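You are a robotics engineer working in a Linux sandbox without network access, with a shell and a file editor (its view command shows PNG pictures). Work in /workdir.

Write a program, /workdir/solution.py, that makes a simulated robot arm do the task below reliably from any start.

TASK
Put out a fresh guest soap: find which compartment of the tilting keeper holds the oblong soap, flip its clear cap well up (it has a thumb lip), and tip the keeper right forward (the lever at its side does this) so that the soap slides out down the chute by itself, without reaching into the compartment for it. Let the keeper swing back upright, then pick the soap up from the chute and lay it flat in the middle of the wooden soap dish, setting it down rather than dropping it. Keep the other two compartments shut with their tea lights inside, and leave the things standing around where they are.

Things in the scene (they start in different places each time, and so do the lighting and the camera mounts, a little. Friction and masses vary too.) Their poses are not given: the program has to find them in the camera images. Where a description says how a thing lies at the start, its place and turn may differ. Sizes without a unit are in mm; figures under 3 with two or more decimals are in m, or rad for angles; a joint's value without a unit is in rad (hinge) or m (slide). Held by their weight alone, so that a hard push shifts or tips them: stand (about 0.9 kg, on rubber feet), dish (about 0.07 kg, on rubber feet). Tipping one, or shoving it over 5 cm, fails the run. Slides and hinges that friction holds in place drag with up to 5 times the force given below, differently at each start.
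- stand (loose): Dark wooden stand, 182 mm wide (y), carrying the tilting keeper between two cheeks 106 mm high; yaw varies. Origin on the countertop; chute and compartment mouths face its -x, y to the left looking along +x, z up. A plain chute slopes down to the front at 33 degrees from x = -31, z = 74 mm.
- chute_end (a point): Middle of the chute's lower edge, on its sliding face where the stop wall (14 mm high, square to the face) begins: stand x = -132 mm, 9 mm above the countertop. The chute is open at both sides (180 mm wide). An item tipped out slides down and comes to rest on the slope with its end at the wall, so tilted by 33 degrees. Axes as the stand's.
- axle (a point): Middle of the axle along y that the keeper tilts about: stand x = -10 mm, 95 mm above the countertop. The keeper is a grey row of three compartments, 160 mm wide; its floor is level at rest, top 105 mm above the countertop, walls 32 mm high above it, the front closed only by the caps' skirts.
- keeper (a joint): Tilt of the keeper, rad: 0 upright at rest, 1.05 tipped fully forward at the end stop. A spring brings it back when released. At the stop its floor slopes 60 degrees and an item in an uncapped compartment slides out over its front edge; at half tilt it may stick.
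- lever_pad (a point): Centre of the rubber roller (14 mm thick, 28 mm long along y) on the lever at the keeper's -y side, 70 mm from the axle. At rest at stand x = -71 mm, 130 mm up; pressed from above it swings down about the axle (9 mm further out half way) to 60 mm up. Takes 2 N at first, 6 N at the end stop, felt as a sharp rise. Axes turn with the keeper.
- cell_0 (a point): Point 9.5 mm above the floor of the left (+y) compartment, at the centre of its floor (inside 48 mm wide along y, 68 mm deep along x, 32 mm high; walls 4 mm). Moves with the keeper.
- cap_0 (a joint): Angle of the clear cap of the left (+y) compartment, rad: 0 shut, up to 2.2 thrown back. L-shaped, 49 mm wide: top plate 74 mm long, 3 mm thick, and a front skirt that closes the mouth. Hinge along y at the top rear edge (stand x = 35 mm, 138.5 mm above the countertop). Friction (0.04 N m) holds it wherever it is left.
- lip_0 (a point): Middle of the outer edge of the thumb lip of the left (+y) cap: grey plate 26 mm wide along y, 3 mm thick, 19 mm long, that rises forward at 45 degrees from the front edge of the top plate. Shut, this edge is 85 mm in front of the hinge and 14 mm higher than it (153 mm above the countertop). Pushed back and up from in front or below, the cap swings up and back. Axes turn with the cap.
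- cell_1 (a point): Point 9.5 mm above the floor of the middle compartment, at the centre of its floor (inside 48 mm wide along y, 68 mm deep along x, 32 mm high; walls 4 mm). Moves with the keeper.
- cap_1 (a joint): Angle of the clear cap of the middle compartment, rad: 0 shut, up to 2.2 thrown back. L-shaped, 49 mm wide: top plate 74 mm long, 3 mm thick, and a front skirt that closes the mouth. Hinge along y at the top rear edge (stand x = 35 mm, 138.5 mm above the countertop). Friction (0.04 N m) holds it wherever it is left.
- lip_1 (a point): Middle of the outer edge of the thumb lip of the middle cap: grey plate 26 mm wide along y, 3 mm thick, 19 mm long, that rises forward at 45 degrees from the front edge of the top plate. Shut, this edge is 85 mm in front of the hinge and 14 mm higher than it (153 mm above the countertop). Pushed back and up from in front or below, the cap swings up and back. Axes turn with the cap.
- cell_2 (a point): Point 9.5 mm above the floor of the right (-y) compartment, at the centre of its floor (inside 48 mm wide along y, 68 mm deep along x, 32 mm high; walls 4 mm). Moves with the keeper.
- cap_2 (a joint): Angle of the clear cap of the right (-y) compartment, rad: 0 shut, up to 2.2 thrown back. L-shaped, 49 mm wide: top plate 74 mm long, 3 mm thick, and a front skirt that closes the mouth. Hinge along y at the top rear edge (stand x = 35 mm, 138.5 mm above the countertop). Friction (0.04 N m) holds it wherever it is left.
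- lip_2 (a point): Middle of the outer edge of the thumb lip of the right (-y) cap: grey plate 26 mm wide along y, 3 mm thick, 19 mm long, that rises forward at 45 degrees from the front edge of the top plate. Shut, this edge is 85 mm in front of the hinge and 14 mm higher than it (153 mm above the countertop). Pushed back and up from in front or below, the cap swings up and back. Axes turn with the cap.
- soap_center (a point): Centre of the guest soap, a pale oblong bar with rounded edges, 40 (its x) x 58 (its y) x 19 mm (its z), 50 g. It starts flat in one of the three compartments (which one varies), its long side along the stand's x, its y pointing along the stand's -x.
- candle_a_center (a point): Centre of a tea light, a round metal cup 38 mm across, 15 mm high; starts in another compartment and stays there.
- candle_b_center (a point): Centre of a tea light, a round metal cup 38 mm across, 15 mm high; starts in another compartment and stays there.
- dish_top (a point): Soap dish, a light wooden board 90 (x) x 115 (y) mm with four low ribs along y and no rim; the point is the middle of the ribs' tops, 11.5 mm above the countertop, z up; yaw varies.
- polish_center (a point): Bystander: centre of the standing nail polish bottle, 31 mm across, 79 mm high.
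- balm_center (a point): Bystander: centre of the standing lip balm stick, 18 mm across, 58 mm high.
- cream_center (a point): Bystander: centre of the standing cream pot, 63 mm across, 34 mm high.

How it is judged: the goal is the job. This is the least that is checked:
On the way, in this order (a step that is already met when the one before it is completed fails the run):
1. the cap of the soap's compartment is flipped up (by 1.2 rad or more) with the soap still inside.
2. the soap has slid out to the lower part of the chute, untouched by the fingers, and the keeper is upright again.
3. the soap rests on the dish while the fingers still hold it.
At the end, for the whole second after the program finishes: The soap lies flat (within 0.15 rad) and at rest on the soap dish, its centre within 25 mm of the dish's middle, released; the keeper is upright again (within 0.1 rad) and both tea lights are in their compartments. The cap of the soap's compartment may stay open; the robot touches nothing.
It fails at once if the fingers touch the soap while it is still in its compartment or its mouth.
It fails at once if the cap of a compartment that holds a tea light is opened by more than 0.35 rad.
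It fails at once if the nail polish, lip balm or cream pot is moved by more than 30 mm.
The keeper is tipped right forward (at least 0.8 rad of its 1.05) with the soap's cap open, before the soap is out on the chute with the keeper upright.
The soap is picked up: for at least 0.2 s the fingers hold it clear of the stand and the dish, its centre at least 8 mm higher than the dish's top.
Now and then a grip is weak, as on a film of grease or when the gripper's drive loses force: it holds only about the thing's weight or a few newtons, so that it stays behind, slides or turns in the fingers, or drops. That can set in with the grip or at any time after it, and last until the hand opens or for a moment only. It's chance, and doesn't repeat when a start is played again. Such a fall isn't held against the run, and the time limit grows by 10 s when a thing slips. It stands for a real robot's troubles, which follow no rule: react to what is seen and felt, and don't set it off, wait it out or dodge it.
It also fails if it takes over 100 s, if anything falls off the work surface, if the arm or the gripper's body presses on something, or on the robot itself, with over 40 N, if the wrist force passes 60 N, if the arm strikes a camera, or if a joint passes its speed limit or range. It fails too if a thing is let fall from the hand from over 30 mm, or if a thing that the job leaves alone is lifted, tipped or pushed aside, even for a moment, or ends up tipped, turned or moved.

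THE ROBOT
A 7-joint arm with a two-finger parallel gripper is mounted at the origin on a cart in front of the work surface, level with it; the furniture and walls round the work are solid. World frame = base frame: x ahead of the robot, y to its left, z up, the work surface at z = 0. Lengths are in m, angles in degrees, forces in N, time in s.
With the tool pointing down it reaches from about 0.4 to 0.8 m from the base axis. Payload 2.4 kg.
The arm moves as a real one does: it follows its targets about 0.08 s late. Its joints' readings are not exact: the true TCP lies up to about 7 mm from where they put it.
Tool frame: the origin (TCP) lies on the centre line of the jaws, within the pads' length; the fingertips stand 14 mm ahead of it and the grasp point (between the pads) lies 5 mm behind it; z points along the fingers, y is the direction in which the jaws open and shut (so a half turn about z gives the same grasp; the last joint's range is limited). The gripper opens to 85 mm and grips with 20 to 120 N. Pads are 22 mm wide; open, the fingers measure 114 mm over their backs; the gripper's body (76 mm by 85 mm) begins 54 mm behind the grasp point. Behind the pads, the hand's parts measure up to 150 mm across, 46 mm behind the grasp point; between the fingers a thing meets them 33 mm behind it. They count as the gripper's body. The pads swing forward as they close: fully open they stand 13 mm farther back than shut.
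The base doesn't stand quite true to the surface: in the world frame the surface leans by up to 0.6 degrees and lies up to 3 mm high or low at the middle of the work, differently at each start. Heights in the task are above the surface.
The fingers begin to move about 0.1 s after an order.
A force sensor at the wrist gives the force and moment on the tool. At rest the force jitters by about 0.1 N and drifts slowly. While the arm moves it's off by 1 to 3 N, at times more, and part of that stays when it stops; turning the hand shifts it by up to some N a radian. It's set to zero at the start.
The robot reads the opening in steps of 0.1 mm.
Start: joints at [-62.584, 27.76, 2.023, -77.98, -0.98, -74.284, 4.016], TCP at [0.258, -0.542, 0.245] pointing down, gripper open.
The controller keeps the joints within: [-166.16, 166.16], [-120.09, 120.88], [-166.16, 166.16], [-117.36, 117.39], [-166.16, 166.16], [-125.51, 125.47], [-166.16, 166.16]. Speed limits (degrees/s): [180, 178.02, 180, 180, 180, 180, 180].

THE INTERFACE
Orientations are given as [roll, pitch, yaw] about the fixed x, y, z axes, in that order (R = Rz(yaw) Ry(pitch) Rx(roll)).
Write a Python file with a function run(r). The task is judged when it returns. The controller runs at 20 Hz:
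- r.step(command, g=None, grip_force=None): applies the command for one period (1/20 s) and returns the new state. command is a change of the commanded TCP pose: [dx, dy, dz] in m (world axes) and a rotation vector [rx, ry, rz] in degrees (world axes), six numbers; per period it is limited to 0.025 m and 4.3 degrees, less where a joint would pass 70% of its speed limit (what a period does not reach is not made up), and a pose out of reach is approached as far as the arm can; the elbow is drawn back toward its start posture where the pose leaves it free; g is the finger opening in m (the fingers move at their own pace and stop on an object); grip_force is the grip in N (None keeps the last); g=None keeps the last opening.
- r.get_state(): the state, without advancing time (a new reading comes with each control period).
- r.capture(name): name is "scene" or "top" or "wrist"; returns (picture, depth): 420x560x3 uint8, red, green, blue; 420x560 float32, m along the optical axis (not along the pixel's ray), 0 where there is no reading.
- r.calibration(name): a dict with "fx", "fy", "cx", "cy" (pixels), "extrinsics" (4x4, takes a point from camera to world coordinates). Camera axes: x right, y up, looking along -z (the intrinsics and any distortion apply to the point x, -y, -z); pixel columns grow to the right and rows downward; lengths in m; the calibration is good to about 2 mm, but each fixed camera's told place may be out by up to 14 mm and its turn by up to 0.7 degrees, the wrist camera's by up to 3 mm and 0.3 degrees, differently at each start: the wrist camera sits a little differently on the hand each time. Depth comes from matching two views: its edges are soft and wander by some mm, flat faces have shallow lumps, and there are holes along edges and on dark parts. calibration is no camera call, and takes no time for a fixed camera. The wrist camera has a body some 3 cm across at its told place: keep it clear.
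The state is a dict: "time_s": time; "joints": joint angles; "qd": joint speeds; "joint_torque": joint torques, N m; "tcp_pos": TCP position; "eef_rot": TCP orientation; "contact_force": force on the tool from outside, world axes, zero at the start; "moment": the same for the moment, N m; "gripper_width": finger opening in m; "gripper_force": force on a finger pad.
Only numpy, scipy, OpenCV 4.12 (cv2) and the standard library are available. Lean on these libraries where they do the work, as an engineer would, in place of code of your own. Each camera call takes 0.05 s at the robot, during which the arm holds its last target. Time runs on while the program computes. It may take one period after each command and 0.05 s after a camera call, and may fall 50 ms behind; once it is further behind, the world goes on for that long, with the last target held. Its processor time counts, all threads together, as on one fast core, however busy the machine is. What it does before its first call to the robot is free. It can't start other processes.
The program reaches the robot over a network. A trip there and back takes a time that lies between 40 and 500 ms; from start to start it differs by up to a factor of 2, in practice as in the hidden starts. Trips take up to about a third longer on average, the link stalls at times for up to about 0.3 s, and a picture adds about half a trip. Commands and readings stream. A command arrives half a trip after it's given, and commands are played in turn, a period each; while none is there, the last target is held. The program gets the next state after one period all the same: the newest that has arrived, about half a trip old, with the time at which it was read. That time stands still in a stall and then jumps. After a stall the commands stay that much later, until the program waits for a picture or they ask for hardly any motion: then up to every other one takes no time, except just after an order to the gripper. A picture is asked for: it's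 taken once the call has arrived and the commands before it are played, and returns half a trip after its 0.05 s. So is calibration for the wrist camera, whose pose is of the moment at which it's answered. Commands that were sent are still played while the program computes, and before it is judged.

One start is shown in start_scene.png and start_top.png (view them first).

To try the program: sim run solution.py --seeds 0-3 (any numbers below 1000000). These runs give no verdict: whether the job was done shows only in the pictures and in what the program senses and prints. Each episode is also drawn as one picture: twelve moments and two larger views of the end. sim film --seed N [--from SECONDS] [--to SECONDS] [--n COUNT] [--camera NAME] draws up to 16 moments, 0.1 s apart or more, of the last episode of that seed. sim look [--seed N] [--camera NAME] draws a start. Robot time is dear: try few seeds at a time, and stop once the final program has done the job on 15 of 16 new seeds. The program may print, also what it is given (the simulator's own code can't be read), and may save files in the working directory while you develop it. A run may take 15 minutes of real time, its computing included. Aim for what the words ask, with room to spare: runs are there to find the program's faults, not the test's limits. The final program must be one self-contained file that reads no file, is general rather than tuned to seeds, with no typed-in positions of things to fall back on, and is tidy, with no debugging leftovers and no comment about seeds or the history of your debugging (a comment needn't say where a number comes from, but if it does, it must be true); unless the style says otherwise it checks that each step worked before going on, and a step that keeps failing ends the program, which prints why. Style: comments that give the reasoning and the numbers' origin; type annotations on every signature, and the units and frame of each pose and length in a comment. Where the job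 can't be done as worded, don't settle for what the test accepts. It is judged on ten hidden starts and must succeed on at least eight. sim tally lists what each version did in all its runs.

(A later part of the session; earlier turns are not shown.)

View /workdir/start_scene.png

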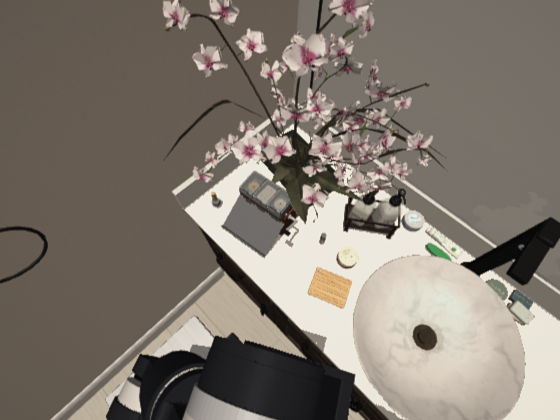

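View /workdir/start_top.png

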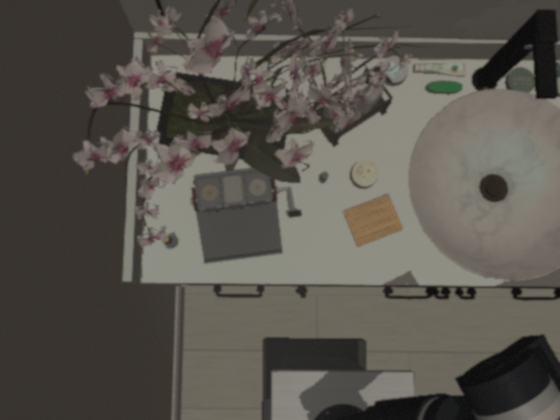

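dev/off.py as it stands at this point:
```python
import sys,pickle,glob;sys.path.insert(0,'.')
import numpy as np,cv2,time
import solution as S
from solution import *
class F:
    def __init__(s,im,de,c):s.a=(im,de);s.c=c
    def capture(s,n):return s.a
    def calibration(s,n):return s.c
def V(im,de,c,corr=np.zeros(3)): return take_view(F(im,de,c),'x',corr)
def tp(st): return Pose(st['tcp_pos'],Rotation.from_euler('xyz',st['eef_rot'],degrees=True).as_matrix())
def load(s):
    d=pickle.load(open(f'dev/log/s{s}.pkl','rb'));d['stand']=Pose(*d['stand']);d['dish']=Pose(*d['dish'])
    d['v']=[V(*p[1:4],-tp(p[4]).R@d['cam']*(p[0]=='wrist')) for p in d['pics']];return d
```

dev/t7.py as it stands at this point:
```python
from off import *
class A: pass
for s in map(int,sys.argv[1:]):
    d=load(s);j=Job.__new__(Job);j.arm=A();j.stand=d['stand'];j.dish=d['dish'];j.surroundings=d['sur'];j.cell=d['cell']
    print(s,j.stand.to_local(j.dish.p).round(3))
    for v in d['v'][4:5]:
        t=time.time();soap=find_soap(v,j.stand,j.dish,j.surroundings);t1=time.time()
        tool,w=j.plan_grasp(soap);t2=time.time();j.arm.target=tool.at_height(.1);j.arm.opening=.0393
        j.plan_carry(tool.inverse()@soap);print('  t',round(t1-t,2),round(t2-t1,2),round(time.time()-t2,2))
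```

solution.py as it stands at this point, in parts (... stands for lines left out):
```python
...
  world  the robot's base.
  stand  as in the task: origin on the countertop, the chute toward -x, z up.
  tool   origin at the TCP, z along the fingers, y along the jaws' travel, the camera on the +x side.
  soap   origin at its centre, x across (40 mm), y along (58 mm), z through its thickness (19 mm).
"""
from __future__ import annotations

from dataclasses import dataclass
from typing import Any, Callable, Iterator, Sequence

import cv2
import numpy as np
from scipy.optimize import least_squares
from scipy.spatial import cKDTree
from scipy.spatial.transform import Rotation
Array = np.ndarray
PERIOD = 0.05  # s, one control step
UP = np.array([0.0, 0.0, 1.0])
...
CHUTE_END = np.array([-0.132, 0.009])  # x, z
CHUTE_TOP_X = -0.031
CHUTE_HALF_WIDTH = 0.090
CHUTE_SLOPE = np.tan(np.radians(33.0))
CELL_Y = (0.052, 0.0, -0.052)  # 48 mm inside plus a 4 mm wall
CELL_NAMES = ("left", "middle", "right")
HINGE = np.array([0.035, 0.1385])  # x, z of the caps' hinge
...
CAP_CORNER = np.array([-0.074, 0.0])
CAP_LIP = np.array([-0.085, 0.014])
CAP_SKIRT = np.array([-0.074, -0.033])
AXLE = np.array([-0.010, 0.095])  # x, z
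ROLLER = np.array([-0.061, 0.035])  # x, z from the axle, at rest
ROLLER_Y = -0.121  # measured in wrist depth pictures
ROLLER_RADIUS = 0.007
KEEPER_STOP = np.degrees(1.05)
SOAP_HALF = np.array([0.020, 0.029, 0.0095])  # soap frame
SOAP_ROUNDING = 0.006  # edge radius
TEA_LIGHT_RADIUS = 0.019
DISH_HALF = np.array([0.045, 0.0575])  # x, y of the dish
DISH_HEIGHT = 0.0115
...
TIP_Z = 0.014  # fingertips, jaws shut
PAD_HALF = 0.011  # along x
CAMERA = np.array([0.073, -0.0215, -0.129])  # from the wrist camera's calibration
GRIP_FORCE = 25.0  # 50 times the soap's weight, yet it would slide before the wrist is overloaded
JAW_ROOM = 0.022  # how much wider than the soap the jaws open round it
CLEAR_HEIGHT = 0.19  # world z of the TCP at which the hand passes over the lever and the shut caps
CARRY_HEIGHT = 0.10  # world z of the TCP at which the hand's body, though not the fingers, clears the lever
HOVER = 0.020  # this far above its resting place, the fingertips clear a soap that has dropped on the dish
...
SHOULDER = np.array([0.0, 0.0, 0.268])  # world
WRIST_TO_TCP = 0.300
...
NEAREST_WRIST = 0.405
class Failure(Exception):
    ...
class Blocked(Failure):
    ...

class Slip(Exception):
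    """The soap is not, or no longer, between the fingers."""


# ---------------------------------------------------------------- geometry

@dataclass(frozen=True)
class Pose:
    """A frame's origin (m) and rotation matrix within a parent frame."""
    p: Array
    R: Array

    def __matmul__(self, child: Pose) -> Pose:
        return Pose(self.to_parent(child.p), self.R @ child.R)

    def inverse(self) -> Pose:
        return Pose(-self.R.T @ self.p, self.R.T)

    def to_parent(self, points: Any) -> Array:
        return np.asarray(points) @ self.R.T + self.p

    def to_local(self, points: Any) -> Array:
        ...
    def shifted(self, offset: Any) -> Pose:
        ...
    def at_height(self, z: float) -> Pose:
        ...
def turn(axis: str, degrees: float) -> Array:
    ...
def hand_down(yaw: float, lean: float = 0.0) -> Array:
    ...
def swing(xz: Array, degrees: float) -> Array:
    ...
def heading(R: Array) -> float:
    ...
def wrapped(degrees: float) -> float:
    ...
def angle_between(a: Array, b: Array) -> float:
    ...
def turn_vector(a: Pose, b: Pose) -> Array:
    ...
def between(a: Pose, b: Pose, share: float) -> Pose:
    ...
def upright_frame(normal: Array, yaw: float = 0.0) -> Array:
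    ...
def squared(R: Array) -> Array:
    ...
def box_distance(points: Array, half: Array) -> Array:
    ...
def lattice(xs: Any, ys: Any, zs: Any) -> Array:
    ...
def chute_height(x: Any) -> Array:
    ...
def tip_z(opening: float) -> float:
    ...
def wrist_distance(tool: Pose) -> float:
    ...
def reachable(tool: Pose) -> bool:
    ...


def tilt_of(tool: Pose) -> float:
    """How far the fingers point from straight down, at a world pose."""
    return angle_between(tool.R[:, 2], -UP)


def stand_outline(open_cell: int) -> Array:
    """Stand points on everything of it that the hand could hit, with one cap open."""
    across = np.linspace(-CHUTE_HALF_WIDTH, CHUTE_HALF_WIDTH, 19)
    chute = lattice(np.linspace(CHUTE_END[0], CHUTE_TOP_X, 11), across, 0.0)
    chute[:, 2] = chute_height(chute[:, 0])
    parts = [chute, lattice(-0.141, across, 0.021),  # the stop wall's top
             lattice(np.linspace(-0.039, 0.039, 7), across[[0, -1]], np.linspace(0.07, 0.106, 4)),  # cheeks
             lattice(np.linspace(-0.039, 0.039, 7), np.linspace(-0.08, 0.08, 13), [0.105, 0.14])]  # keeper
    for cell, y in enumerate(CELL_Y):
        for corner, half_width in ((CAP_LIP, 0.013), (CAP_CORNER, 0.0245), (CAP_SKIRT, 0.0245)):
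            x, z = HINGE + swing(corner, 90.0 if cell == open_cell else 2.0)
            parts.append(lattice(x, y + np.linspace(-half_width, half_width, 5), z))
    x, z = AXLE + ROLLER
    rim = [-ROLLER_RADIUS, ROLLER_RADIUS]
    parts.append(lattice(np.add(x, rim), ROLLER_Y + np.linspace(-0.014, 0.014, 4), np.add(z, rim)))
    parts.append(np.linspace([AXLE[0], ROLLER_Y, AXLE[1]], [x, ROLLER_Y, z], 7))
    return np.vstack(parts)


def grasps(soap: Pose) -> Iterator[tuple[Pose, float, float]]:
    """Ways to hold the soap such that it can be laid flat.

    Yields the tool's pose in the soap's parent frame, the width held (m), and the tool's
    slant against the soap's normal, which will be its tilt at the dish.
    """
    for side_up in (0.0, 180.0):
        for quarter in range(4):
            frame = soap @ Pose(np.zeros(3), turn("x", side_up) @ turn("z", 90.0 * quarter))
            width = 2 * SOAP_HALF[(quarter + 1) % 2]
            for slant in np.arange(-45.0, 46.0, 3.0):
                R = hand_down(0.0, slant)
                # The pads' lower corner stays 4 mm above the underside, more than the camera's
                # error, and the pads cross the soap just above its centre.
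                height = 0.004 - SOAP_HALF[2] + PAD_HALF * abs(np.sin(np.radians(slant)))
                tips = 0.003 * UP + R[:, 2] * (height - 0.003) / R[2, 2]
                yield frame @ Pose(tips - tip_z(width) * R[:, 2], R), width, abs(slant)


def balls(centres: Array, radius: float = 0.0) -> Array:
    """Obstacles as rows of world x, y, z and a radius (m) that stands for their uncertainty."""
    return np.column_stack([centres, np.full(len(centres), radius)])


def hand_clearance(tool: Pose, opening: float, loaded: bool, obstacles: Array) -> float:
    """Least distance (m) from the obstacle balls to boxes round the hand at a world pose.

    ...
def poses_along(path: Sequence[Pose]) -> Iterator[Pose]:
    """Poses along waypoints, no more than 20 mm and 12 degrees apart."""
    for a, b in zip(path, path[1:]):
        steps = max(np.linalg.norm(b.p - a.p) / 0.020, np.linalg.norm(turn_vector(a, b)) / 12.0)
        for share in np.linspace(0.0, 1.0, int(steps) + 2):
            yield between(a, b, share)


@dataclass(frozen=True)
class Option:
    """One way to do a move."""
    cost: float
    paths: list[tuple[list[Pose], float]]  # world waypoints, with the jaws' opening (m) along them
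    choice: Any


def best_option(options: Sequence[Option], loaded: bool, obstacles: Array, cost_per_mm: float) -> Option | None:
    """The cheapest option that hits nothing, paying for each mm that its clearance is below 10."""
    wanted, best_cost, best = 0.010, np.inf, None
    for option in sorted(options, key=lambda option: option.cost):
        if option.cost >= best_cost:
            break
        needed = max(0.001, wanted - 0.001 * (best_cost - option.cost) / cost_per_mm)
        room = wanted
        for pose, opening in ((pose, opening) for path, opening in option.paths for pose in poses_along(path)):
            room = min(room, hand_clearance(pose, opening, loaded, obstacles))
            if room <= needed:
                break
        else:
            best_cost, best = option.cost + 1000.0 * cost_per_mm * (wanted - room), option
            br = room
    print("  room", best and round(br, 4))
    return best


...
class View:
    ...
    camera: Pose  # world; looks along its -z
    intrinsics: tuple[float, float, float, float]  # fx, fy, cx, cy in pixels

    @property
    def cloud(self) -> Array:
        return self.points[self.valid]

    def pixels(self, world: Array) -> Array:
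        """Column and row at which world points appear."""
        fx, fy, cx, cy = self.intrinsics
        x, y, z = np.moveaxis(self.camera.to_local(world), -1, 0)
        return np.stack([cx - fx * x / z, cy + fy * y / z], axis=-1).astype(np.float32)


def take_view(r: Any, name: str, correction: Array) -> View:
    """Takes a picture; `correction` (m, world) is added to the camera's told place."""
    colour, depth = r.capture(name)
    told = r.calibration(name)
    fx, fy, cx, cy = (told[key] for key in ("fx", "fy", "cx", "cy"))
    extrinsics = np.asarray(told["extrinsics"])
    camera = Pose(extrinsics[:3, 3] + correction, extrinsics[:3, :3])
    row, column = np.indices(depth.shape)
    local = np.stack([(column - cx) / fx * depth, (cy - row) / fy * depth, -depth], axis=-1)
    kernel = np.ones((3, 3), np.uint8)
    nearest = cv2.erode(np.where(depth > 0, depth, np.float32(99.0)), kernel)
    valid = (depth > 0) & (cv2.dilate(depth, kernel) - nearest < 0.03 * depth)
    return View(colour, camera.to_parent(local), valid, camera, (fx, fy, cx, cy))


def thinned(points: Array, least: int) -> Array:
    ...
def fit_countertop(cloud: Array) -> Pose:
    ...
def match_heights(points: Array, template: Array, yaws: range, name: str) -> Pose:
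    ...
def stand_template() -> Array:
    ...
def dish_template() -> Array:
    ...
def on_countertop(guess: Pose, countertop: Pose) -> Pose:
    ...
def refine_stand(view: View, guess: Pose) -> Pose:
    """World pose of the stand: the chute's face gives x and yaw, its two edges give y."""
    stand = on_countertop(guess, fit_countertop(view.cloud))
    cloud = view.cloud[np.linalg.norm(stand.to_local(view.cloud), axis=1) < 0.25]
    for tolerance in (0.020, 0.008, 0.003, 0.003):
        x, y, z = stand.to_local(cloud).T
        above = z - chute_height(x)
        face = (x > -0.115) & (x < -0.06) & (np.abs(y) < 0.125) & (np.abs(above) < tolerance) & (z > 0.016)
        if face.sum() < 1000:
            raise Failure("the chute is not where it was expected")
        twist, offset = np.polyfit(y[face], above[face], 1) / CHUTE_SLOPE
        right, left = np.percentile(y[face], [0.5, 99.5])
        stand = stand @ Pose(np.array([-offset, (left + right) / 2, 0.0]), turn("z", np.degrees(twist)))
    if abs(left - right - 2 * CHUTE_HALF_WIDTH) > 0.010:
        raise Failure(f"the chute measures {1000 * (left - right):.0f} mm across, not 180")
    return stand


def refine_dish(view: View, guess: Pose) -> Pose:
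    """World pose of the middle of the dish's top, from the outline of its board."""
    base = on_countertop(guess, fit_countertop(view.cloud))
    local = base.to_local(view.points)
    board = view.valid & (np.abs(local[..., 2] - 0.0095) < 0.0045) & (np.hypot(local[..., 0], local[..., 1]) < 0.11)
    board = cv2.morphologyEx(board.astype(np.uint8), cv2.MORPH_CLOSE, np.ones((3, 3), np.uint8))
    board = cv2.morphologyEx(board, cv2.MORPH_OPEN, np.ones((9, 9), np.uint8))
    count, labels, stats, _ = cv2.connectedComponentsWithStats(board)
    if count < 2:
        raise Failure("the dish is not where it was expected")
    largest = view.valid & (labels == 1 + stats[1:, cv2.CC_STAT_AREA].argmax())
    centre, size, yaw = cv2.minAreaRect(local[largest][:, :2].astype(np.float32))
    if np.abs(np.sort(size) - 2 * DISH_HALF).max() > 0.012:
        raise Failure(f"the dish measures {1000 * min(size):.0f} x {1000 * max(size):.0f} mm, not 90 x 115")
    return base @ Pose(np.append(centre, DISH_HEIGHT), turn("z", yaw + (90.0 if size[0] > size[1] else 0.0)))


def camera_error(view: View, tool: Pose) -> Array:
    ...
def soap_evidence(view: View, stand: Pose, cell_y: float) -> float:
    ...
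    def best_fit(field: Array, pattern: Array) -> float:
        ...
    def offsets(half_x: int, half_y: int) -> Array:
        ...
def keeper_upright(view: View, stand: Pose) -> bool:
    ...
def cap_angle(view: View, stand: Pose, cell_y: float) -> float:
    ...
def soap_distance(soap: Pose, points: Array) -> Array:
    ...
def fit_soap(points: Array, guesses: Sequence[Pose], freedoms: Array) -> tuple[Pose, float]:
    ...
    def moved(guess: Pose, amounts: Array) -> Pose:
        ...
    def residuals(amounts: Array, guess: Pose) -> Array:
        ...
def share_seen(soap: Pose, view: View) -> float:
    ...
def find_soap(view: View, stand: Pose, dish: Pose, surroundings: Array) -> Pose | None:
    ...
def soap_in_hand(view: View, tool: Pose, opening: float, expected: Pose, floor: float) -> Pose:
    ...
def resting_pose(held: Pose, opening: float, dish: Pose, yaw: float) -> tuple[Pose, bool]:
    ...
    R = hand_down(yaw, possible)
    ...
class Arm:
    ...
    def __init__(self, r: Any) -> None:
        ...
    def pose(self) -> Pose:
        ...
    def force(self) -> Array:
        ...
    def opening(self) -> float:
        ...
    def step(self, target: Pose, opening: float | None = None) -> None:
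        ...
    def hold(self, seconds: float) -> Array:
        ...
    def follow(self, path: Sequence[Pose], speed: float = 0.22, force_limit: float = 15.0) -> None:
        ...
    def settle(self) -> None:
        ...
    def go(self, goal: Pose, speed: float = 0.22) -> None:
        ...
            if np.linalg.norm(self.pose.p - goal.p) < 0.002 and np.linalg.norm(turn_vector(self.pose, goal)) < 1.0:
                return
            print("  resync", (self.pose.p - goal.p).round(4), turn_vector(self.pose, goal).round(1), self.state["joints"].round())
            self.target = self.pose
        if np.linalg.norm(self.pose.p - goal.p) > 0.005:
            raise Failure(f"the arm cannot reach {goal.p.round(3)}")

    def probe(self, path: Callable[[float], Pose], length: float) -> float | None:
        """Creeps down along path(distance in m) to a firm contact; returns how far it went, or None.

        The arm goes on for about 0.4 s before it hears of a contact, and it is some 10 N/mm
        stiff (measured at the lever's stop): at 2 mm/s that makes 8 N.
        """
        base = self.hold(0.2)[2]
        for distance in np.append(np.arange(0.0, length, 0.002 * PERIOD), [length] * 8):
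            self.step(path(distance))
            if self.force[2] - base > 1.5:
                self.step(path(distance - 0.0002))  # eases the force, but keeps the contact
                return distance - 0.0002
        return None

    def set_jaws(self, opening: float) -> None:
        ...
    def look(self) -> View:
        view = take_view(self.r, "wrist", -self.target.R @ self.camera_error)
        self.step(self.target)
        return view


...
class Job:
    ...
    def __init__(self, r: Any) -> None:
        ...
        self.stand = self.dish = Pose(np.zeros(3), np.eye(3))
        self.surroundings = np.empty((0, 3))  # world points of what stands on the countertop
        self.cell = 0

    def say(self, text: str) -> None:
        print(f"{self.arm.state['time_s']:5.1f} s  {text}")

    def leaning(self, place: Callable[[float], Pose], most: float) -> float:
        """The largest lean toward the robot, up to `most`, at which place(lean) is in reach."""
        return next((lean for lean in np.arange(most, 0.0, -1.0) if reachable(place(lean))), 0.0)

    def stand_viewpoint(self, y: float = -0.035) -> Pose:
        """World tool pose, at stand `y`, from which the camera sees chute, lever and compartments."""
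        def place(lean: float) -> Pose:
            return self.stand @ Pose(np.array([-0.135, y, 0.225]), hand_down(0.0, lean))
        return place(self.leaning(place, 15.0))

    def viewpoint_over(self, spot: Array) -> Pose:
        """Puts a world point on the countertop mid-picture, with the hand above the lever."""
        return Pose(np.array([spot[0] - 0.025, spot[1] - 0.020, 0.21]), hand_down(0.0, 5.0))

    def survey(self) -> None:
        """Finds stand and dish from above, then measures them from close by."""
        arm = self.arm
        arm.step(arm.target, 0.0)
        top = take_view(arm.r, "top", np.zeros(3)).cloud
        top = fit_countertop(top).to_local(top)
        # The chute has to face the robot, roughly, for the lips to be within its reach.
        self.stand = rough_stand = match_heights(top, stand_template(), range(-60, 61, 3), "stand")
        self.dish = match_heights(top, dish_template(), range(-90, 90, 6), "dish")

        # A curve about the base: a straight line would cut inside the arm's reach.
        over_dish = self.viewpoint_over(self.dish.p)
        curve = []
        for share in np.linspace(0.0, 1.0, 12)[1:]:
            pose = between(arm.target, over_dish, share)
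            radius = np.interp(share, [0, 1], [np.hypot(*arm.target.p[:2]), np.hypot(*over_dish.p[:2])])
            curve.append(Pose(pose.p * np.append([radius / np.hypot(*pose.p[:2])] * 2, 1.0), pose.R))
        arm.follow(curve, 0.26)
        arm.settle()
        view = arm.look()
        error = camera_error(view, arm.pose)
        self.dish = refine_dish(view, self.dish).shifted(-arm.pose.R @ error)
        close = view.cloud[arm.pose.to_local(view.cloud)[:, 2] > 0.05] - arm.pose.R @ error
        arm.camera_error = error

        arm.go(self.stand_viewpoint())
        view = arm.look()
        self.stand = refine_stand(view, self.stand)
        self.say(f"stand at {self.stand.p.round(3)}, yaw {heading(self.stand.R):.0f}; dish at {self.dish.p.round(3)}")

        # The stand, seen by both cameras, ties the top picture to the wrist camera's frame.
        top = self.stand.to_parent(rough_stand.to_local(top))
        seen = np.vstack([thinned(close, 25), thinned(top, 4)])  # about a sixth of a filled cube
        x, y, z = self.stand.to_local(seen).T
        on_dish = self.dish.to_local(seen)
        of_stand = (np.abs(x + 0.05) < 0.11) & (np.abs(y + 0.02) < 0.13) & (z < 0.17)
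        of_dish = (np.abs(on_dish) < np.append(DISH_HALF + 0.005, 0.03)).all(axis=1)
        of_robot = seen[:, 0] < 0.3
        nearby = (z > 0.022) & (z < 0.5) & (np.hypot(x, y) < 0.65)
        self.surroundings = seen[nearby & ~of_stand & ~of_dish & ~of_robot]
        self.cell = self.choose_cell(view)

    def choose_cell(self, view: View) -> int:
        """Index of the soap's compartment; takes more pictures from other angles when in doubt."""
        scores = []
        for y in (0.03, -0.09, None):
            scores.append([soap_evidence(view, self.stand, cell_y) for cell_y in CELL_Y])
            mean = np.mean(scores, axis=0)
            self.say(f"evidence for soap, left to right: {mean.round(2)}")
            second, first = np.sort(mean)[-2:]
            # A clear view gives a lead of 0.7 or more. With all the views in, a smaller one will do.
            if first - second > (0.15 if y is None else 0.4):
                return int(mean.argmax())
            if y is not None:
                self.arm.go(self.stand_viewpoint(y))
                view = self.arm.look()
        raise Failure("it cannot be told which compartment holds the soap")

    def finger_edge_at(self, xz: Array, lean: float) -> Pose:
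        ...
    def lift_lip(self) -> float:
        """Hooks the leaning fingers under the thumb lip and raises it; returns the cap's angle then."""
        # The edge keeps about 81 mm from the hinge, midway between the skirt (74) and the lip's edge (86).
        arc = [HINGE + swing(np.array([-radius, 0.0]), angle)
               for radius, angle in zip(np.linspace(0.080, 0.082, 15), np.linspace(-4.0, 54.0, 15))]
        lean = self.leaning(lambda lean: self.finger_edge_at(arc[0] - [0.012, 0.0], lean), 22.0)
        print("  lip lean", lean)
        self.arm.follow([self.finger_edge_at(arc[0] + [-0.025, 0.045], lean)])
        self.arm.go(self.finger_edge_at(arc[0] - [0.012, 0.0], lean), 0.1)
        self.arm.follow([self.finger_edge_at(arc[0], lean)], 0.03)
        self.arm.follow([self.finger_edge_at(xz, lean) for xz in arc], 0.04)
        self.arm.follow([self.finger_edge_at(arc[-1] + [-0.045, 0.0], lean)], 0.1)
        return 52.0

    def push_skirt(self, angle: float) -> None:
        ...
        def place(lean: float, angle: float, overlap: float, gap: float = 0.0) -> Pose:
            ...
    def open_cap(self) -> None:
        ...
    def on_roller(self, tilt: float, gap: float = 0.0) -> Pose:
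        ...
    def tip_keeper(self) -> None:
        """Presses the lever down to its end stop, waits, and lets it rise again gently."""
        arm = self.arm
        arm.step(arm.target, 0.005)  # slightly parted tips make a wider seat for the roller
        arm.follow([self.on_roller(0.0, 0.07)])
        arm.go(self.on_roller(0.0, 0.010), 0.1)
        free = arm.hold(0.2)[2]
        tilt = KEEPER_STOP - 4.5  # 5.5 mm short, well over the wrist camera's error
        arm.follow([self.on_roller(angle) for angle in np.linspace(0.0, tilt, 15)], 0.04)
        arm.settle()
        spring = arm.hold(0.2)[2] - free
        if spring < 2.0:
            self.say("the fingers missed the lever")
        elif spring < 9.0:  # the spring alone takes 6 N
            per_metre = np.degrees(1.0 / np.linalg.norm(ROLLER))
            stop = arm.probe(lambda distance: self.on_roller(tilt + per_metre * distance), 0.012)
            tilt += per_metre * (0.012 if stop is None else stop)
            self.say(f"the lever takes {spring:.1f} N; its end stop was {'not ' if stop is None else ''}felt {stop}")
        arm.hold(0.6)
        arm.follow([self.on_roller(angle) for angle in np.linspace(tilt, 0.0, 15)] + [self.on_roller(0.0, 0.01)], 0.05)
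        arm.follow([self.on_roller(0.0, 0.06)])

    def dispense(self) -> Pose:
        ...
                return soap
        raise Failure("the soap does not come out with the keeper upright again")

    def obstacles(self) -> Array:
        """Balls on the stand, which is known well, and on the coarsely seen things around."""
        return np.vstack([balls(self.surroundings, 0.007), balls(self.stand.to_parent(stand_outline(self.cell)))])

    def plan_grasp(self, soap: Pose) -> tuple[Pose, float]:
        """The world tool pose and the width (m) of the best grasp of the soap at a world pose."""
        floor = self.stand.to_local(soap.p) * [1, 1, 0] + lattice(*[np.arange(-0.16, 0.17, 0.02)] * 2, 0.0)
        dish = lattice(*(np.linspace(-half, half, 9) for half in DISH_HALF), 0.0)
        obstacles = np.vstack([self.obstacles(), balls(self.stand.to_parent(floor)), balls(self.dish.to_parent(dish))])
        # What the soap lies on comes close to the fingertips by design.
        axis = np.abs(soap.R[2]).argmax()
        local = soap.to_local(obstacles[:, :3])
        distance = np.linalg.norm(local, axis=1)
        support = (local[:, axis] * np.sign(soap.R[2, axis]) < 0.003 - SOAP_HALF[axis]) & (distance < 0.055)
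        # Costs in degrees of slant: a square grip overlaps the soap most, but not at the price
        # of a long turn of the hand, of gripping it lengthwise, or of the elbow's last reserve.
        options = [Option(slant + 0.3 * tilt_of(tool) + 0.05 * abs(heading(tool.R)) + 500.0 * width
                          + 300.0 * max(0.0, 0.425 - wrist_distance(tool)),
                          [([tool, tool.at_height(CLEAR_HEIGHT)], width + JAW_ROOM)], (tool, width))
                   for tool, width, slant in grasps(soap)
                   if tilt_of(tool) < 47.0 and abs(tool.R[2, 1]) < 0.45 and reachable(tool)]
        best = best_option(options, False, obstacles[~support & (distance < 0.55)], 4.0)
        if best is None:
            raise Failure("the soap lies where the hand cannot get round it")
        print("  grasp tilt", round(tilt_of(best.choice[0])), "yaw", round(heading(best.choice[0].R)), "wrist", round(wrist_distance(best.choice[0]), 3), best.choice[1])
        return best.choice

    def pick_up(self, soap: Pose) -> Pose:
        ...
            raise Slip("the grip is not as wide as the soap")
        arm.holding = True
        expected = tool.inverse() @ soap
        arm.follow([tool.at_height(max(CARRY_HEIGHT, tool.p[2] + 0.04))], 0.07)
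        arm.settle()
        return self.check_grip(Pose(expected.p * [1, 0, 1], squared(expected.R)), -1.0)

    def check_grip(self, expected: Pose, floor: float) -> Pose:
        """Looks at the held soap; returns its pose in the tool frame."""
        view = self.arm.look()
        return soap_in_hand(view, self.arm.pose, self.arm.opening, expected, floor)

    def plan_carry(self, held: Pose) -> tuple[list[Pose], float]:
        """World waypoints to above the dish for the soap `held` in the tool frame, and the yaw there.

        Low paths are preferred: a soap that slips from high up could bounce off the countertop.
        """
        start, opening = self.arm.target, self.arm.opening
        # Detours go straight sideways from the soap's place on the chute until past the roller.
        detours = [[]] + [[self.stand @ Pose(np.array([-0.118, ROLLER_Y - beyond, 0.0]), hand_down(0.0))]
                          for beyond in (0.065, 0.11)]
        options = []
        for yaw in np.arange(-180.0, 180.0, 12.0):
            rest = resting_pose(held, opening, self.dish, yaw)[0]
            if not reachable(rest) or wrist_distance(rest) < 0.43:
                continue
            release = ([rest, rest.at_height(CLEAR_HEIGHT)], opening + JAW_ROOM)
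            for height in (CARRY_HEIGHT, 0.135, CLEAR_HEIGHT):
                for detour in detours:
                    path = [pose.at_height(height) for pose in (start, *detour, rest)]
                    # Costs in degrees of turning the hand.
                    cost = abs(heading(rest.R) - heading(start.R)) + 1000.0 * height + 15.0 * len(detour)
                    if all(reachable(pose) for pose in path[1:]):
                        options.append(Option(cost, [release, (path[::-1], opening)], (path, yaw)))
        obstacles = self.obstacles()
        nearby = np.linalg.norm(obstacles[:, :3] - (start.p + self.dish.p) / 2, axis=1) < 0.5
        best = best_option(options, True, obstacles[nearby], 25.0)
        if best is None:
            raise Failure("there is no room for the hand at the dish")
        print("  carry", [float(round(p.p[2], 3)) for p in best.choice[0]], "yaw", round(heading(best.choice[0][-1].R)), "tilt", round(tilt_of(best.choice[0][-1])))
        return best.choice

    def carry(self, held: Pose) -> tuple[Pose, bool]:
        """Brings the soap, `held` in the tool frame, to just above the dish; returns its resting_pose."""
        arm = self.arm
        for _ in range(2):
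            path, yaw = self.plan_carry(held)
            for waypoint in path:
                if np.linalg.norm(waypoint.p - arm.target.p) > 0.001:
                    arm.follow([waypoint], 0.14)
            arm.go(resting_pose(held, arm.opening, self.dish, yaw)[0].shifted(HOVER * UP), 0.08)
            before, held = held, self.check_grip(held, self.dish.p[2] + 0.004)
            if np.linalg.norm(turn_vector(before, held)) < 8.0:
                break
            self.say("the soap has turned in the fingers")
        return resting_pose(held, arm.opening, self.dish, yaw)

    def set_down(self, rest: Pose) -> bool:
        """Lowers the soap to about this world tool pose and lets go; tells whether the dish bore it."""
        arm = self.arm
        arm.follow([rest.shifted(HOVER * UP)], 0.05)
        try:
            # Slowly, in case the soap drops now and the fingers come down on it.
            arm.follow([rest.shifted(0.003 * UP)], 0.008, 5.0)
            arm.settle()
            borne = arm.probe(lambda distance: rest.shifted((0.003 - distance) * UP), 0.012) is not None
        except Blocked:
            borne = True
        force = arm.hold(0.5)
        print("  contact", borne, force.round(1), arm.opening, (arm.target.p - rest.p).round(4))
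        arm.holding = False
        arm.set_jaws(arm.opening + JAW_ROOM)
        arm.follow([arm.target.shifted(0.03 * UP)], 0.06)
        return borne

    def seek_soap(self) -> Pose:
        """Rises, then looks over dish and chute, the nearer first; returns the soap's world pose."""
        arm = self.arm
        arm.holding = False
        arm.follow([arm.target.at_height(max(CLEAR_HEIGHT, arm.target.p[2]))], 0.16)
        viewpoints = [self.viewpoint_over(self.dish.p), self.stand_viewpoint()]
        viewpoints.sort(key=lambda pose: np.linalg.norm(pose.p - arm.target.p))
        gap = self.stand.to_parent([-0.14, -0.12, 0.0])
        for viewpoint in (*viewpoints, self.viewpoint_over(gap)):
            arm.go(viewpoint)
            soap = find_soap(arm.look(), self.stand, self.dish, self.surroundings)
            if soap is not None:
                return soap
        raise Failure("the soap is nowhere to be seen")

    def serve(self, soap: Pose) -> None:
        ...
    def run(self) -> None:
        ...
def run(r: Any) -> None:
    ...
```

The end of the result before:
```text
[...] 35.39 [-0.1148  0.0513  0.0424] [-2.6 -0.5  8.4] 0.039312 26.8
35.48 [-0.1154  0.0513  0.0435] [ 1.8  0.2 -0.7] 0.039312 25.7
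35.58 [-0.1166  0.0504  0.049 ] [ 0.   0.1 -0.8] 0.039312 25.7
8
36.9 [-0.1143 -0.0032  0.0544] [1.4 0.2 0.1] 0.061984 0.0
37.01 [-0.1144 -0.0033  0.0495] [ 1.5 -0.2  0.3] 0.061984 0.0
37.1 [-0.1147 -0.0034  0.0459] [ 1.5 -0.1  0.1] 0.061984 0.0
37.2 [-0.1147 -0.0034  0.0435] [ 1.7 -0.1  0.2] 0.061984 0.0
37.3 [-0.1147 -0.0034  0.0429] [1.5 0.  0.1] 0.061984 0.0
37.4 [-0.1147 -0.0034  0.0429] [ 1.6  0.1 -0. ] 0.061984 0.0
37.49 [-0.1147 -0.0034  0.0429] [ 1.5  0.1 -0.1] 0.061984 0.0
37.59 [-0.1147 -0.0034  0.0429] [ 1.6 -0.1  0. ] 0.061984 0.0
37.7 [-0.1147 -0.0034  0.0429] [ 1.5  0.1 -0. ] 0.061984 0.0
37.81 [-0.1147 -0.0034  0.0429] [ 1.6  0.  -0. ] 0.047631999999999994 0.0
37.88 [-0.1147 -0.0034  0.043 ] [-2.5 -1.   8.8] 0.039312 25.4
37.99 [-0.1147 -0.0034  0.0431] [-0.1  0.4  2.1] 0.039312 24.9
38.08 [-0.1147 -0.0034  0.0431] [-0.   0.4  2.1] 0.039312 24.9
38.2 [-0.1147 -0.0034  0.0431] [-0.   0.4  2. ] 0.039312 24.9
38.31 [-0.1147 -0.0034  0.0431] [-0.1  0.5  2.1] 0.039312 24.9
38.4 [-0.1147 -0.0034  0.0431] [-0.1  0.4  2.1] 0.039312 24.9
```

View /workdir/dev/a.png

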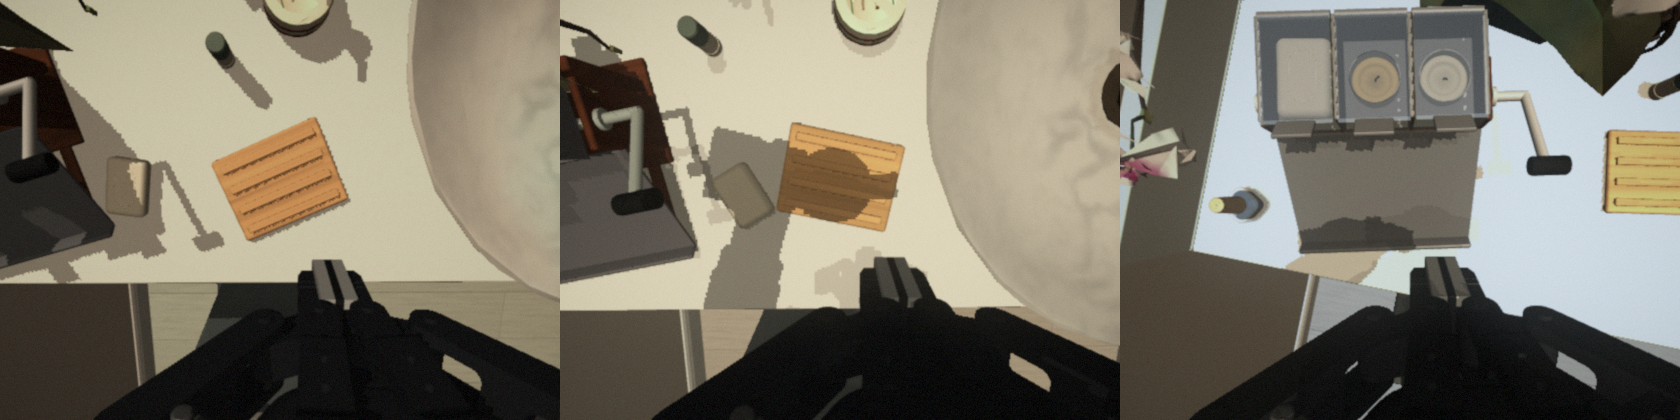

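```bash
cd /workdir; python3 - <<'E'
s=open('solution.py').read()
def rep(a,b):
    global s
    assert s.count(a)==1,a
    s=s.replace(a,b)
def span(a,b,new):
    global s
    i=s.index(a);j=s.index(b,i);s=s[:i]+new+s[j:]
span("        face = (x > -0.115)","        twist, offset",'''        face = (x > -0.115) & (x < -0.06) & (np.abs(above) < tolerance) & (z > 0.016)
        # The fullest strip of the chute's width leaves out things that stand beside it.
        middles = np.arange(-0.040, 0.041, 0.002)
        filling = (np.abs(y[face][:, None] - middles) < CHUTE_HALF_WIDTH - 0.002).sum(axis=0)
        face &= np.abs(y - middles[filling.argmax()]) < CHUTE_HALF_WIDTH + 0.004
        if face.sum() < 1000:
            raise Failure("the chute is not where it was expected")
''')
rep('''def refine_dish(view: View, guess: Pose) -> Pose:
    """World pose of the middle of the dish's top, from the outline of its board."""''','''def refine_dish(view: View, guess: Pose) -> Pose | None:
    """World pose of the middle of the dish's top, if its board's whole outline is seen."""''')
rep('''        raise Failure("the dish is not where it was expected")''','''        return None''')
rep('''        raise Failure(f"the dish measures {1000 * min(size):.0f} x {1000 * max(size):.0f} mm, not 90 x 115")''','''        return None''')
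span("        top = take_view(arm.r","    def choose_cell",'''        top = take_view(arm.r, "top", np.zeros(3)).cloud
        top = fit_countertop(top).to_local(top)
        # The chute has to face the robot, roughly, for the lips to be within its reach.
        self.stand = rough_stand = match_heights(top, stand_template(), range(-60, 61, 3), "stand")
        rough_dish = match_heights(top, dish_template(), range(-90, 90, 6), "dish")

        arm.follow(round_the_base(arm.target, viewpoint_over(rough_dish.p)), 0.26)
        arm.settle()
        view = arm.look()
        arm.camera_error = camera_error(view, arm.pose)
        view = view.shifted(-arm.pose.R @ arm.camera_error)
        dish = refine_dish(view, rough_dish)
        close = view.cloud[arm.pose.to_local(view.cloud)[:, 2] > 0.05]  # without the hand itself

        arm.go(self.stand_viewpoint())
        view = arm.look()
        self.stand = refine_stand(view, self.stand)
        # The stand, seen by both cameras, ties the top picture to the wrist camera's frame.
        from_top = self.stand @ rough_stand.inverse()
        self.dish = dish or from_top @ rough_dish.at_height(DISH_HEIGHT)
        print("  dish", dish is not None, self.dish.to_local((from_top @ rough_dish).p).round(3))
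        self.say(f"stand at {self.stand.p.round(3)}, yaw {heading(self.stand.R):.0f}; dish at {self.dish.p.round(3)}")

        seen = np.vstack([thinned(close, 25), thinned(from_top.to_parent(top), 4)])  # a sixth of a filled cube
        x, y, z = self.stand.to_local(seen).T
        of_stand = (np.abs(x + 0.05) < 0.11) & (np.abs(y + 0.023) < 0.127) & (z < 0.17)
        of_dish = (np.abs(self.dish.to_local(seen)) < np.append(DISH_HALF + 0.005, 0.03)).all(axis=1)
        of_robot = seen[:, 0] < 0.3
        nearby = (z > 0.022) & (z < 0.5) & (np.hypot(x, y) < 0.65)
        self.surroundings = seen[nearby & ~of_stand & ~of_dish & ~of_robot]
        self.cell = self.choose_cell(view)

''')
span("    def viewpoint_over(","    def survey",'')
rep("[self.viewpoint_over(self.dish.p)","[viewpoint_over(self.dish.p)")
rep("self.viewpoint_over(gap)","viewpoint_over(gap)")
rep('''def stand_outline(''','''def most_lean(place: Callable[[float], Pose], limit: float) -> float:
    """The largest lean toward the robot, up to `limit`, at which the world pose place(lean) is in reach."""
    return next((lean for lean in np.arange(limit, 0.0, -1.0) if reachable(place(lean))), 0.0)


def viewpoint_over(spot: Array) -> Pose:
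    """World tool pose, higher than the lever, with the camera above a world point."""
    return Pose(np.array([spot[0] - 0.025, spot[1] - 0.020, 0.21]), hand_down(0.0, 5.0))


def round_the_base(start: Pose, goal: Pose) -> list[Pose]:
    """World poses on a curve about the base; a straight line would cut inside the arm's reach."""
    curve = []
    for share in np.linspace(0.0, 1.0, 12)[1:]:
        pose = between(start, goal, share)
        scale = np.interp(share, [0, 1], [np.hypot(*start.p[:2]), np.hypot(*goal.p[:2])]) / np.hypot(*pose.p[:2])
        curve.append(Pose(pose.p * [scale, scale, 1.0], pose.R))
    return curve


def stand_outline(''')
span("    def leaning(","    def stand_viewpoint","")
s=s.replace("self.leaning(","most_lean(")
rep('''    def pixels(self''','''    def shifted(self, offset: Array) -> View:
        """The view as it would be with the camera's place corrected by `offset` (m, world)."""
        return replace(self, points=self.points + offset, camera=self.camera.shifted(offset))

    def pixels(self''')
rep("import dataclass","import dataclass, replace")
rep('''def take_view(r: Any, name: str, correction: Array) -> View:
    """Takes a picture; `correction` (m, world) is added to the camera's told place."""''','''def take_view(r: Any, name: str) -> View:''')
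rep("extrinsics[:3, 3] + correction","extrinsics[:3, 3]")
rep('take_view(arm.r, "top", np.zeros(3))','take_view(arm.r, "top")')
rep('take_view(self.r, "wrist", -self.target.R @ self.camera_error)','take_view(self.r, "wrist").shifted(-self.target.R @ self.camera_error)')
# probe relief
rep("length: float) -> float | None:\n        \"\"\"Creeps down along path(distance in m) to a firm contact; returns how far it went, or None.","length: float, relief: float) -> float | None:\n        \"\"\"Creeps down along path(distance in m) to a firm contact and backs off by `relief` (m).\n\n        Returns the distance at which it ends up, or None if nothing was felt.")
rep("        The arm goes on for about 0.4 s before","        The arm goes on for about 0.4 s before")
rep('''                self.step(path(distance - 0.0002))  # eases the force, but keeps the contact
                return distance - 0.0002''','''                self.step(path(distance - relief))
                return distance - relief''')
rep("per_metre * distance), 0.012)","per_metre * distance), 0.014, 0.001)")
rep("(0.012 if stop is None","(0.014 if stop is None")
rep('''            borne = arm.probe(lambda distance: rest.shifted((0.003 - distance) * UP), 0.012) is not None''','''            # The relief is less than the overshoot, so that the soap stays on the dish.
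            borne = arm.probe(lambda distance: rest.shifted((0.003 - distance) * UP), 0.012, 0.0002) is not None''')
# grasps
span("def grasps(","def balls(",'''def grasps(soap: Pose) -> Iterator[tuple[Pose, float, float]]:
    """Ways to hold the soap such that it can be laid flat.

    Yields the tool's pose in the soap's parent frame, the width held (m), and how awkward the
    grip is, in degrees of slant against the soap's normal: a square grip overlaps the soap
    most and needs no tilt at the dish; one off centre or lengthwise costs extra.
    """
    for side_up, quarter in product((0.0, 180.0), range(4)):
        frame = soap @ Pose(np.zeros(3), turn("x", side_up) @ turn("z", 90.0 * quarter))
        width = 2 * SOAP_HALF[(quarter + 1) % 2]
        for slant in np.arange(-45.0, 46.0, 3.0):
            R = hand_down(0.0, slant)
            # The pads' lower corner stays 4 mm above the underside, more than the camera's
            # error, and the pads cross the soap just above its centre.
            height = 0.004 - SOAP_HALF[2] + PAD_HALF * abs(np.sin(np.radians(slant)))
            tips = 0.003 * UP + R[:, 2] * (height - 0.003) / R[2, 2]
            for aside in (0.0, -0.009, 0.009):
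                tool = Pose(tips + [aside, 0.0, 0.0] - tip_z(width) * R[:, 2], R)
                yield frame @ tool, width, abs(slant) + 2000.0 * abs(aside) + 500.0 * width


''')
rep("from typing import","from itertools import product\nfrom typing import")
rep('''    def plan_grasp(self, soap: Pose) -> tuple[Pose, float]:
        """The world tool pose and the width (m) of the best grasp of the soap at a world pose."""''','''    def plan_grasp(self, soap: Pose) -> Grasp:
        """The best way to get at the soap at a world pose."""''')
span("        # Costs in degrees of slant: a square grip overlaps the soap most, but","    def check_grip",'''        options = []
        for tool, width, awkwardness in grasps(soap):
            if tilt_of(tool) > 47.0 or abs(tool.R[2, 1]) > 0.45 or not reachable(tool):
                continue
            # Tilting or turning the hand, and using the elbow's last reserve, add to the cost.
            cost = (awkwardness + 0.3 * tilt_of(tool) + 0.05 * abs(heading(tool.R))
                    + 300.0 * max(0.0, 0.425 - wrist_distance(tool)))
            rise = max(CARRY_HEIGHT - tool.p[2], 0.04)
            # Coming in along the fingers, or with less room round the soap, is for tight places.
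            for (way, way_cost), (room, room_cost) in product(((UP, 0.0), (tool.R[:, 2], 10.0)),
                                                              ((JAW_ROOM, 0.0), (JAW_ROOM / 2, 15.0))):
                entry = tool.shifted(rise * way / way[2])
                if reachable(entry):
                    path = [tool, entry, entry.at_height(CLEAR_HEIGHT)]
                    options.append(Option(cost + way_cost + room_cost, [(path, width + room)],
                                          Grasp(entry, tool, width, width + room)))
        best = best_option(options, False, obstacles[~support & (distance < 0.55)], 4.0)
        if best is None:
            raise Failure("the soap lies where the hand cannot get round it")
        g = best.choice
        print("  grasp tilt", round(tilt_of(g.tool)), "yaw", round(heading(g.tool.R)), "wrist", round(wrist_distance(g.tool), 3), g.width, g.opening, (g.entry.p - g.tool.p).round(3), g.tool.to_local(soap.p).round(3))
        return best.choice

    def pick_up(self, soap: Pose) -> Pose:
        """Grips and lifts the soap at a world pose; returns its pose in the tool frame."""
        arm, grasp = self.arm, self.plan_grasp(soap)
        arm.step(arm.target, grasp.opening)
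        arm.follow([grasp.entry.at_height(CLEAR_HEIGHT)])
        arm.follow([grasp.entry, between(grasp.entry, grasp.tool, 0.5)], 0.12)
        try:
            arm.go(between(grasp.entry, grasp.tool, 0.6), 0.05)
            arm.go(grasp.tool, 0.025)
        except Blocked as blocked:
            arm.follow([grasp.entry], 0.07, 40.0)
            raise Slip(f"the fingers did not get round it ({blocked})") from blocked
        arm.set_jaws(0.0)
        print("  joints", arm.state["joints"].round(), "width", arm.opening, arm.force.round(1), round(arm.state["gripper_force"]))
        gripped = abs(arm.opening - grasp.width) < 0.006
        if not gripped:
            arm.set_jaws(grasp.opening)
        # Closing presses the soap down with some 10 N, which the lift takes off again.
        arm.follow([grasp.entry], 0.07, 25.0)
        if not gripped:
            raise Slip("the grip was not as wide as the soap")
        arm.holding = True
        arm.settle()
        expected = grasp.tool.inverse() @ soap
        return self.check_grip(Pose(expected.p * [1, 0, 1], squared(expected.R)), -np.inf)

''')
rep('''def best_option(''','''@dataclass(frozen=True)
class Grasp:
    """The hand goes straight from `entry` to `tool` (world poses) and back."""
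    entry: Pose
    tool: Pose
    width: float  # m, of the soap between the pads
    opening: float  # m, on the way in


def best_option(''')
open('solution.py','w').write(s)
E
sed -i 's/return take_view(F(im,de,c),.x.,corr)/return take_view(F(im,de,c),"x").shifted(corr)/' dev/off.py
cat > dev/t7.py <<'E'
from off import *
class A: pass
def job(d):
    j=Job.__new__(Job);j.arm=A();j.stand=d['stand'];j.dish=d['dish'];j.surroundings=d['sur'];j.cell=d['cell'];return j
if __name__=='__main__':
  d=load(15);v=d['v'][-1];print(refine_stand(v,d['stand']).p,d['stand'].p)
  for s,k in ((11,-1),(13,-1),(3,4),(14,4),(13,4)):
    d=load(s);j=job(d);print(s);v=d['v'][k]
    t=time.time();soap=find_soap(v,j.stand,j.dish,j.surroundings);t1=time.time()
    try:
        g=j.plan_grasp(soap);t2=time.time();j.arm.target=g.entry;j.arm.opening=g.width
        j.plan_carry(g.tool.inverse()@soap);print('  t',round(t1-t,2),round(t2-t1,2),round(time.time()-t2,2))
    except Failure as e: print(e,time.time()-t1)
E
python3 dev/t7.py
```

```text
[ 0.51924913  0.28762949 -0.00166984] [0.526 0.288 0.   ]
11
  blob 2272 0.04 0.055 0.99 1.0
  room 0.0043
  grasp tilt 21 yaw 83 wrist 0.434 0.058 0.08 [-0.004 -0.034  0.09 ] [0.007 0.    0.009]
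  room 0.01
  carry [0.1, 0.1] yaw 84 tilt 21
  t 0.22 1.9 0.04
13
  blob 2152 0.038 0.054 0.98 1.0
  room 0.0086
  grasp tilt 24 yaw -61 wrist 0.537 0.058 0.08 [ 0.019 -0.032  0.084] [ 0.001 -0.     0.006]
  room 0.01
  carry [0.135, 0.135, 0.135] yaw 108 tilt 24
  t 0.22 1.0 0.5
3
  blob 1988 0.037 0.059 1.0 1.0
  room 0.0094
  grasp tilt 7 yaw 13 wrist 0.422 0.04 0.062 [0.    0.    0.061] [ 0.001 -0.     0.01 ]
  room 0.0081
  carry [0.1, 0.1, 0.1] yaw -40 tilt 27
  t 0.19 0.12 0.24
14
  blob 2005 0.037 0.058 1.0 1.0
  room 0.01
  grasp tilt 9 yaw -3 wrist 0.425 0.04 0.062 [0.    0.    0.058] [0.001 0.    0.009]
  room 0.01
  carry [0.1, 0.1, 0.1] yaw -34 tilt 24
  t 0.14 0.11 0.22
13
  blob 1950 0.036 0.059 1.0 1.0
  room 0.01
  grasp tilt 9 yaw 16 wrist 0.406 0.04 0.062 [0.    0.    0.056] [ 0.001 -0.     0.009]
  room 0.01
  carry [0.1, 0.1, 0.1] yaw 108 tilt 24
  t 0.21 0.14 0.33
```

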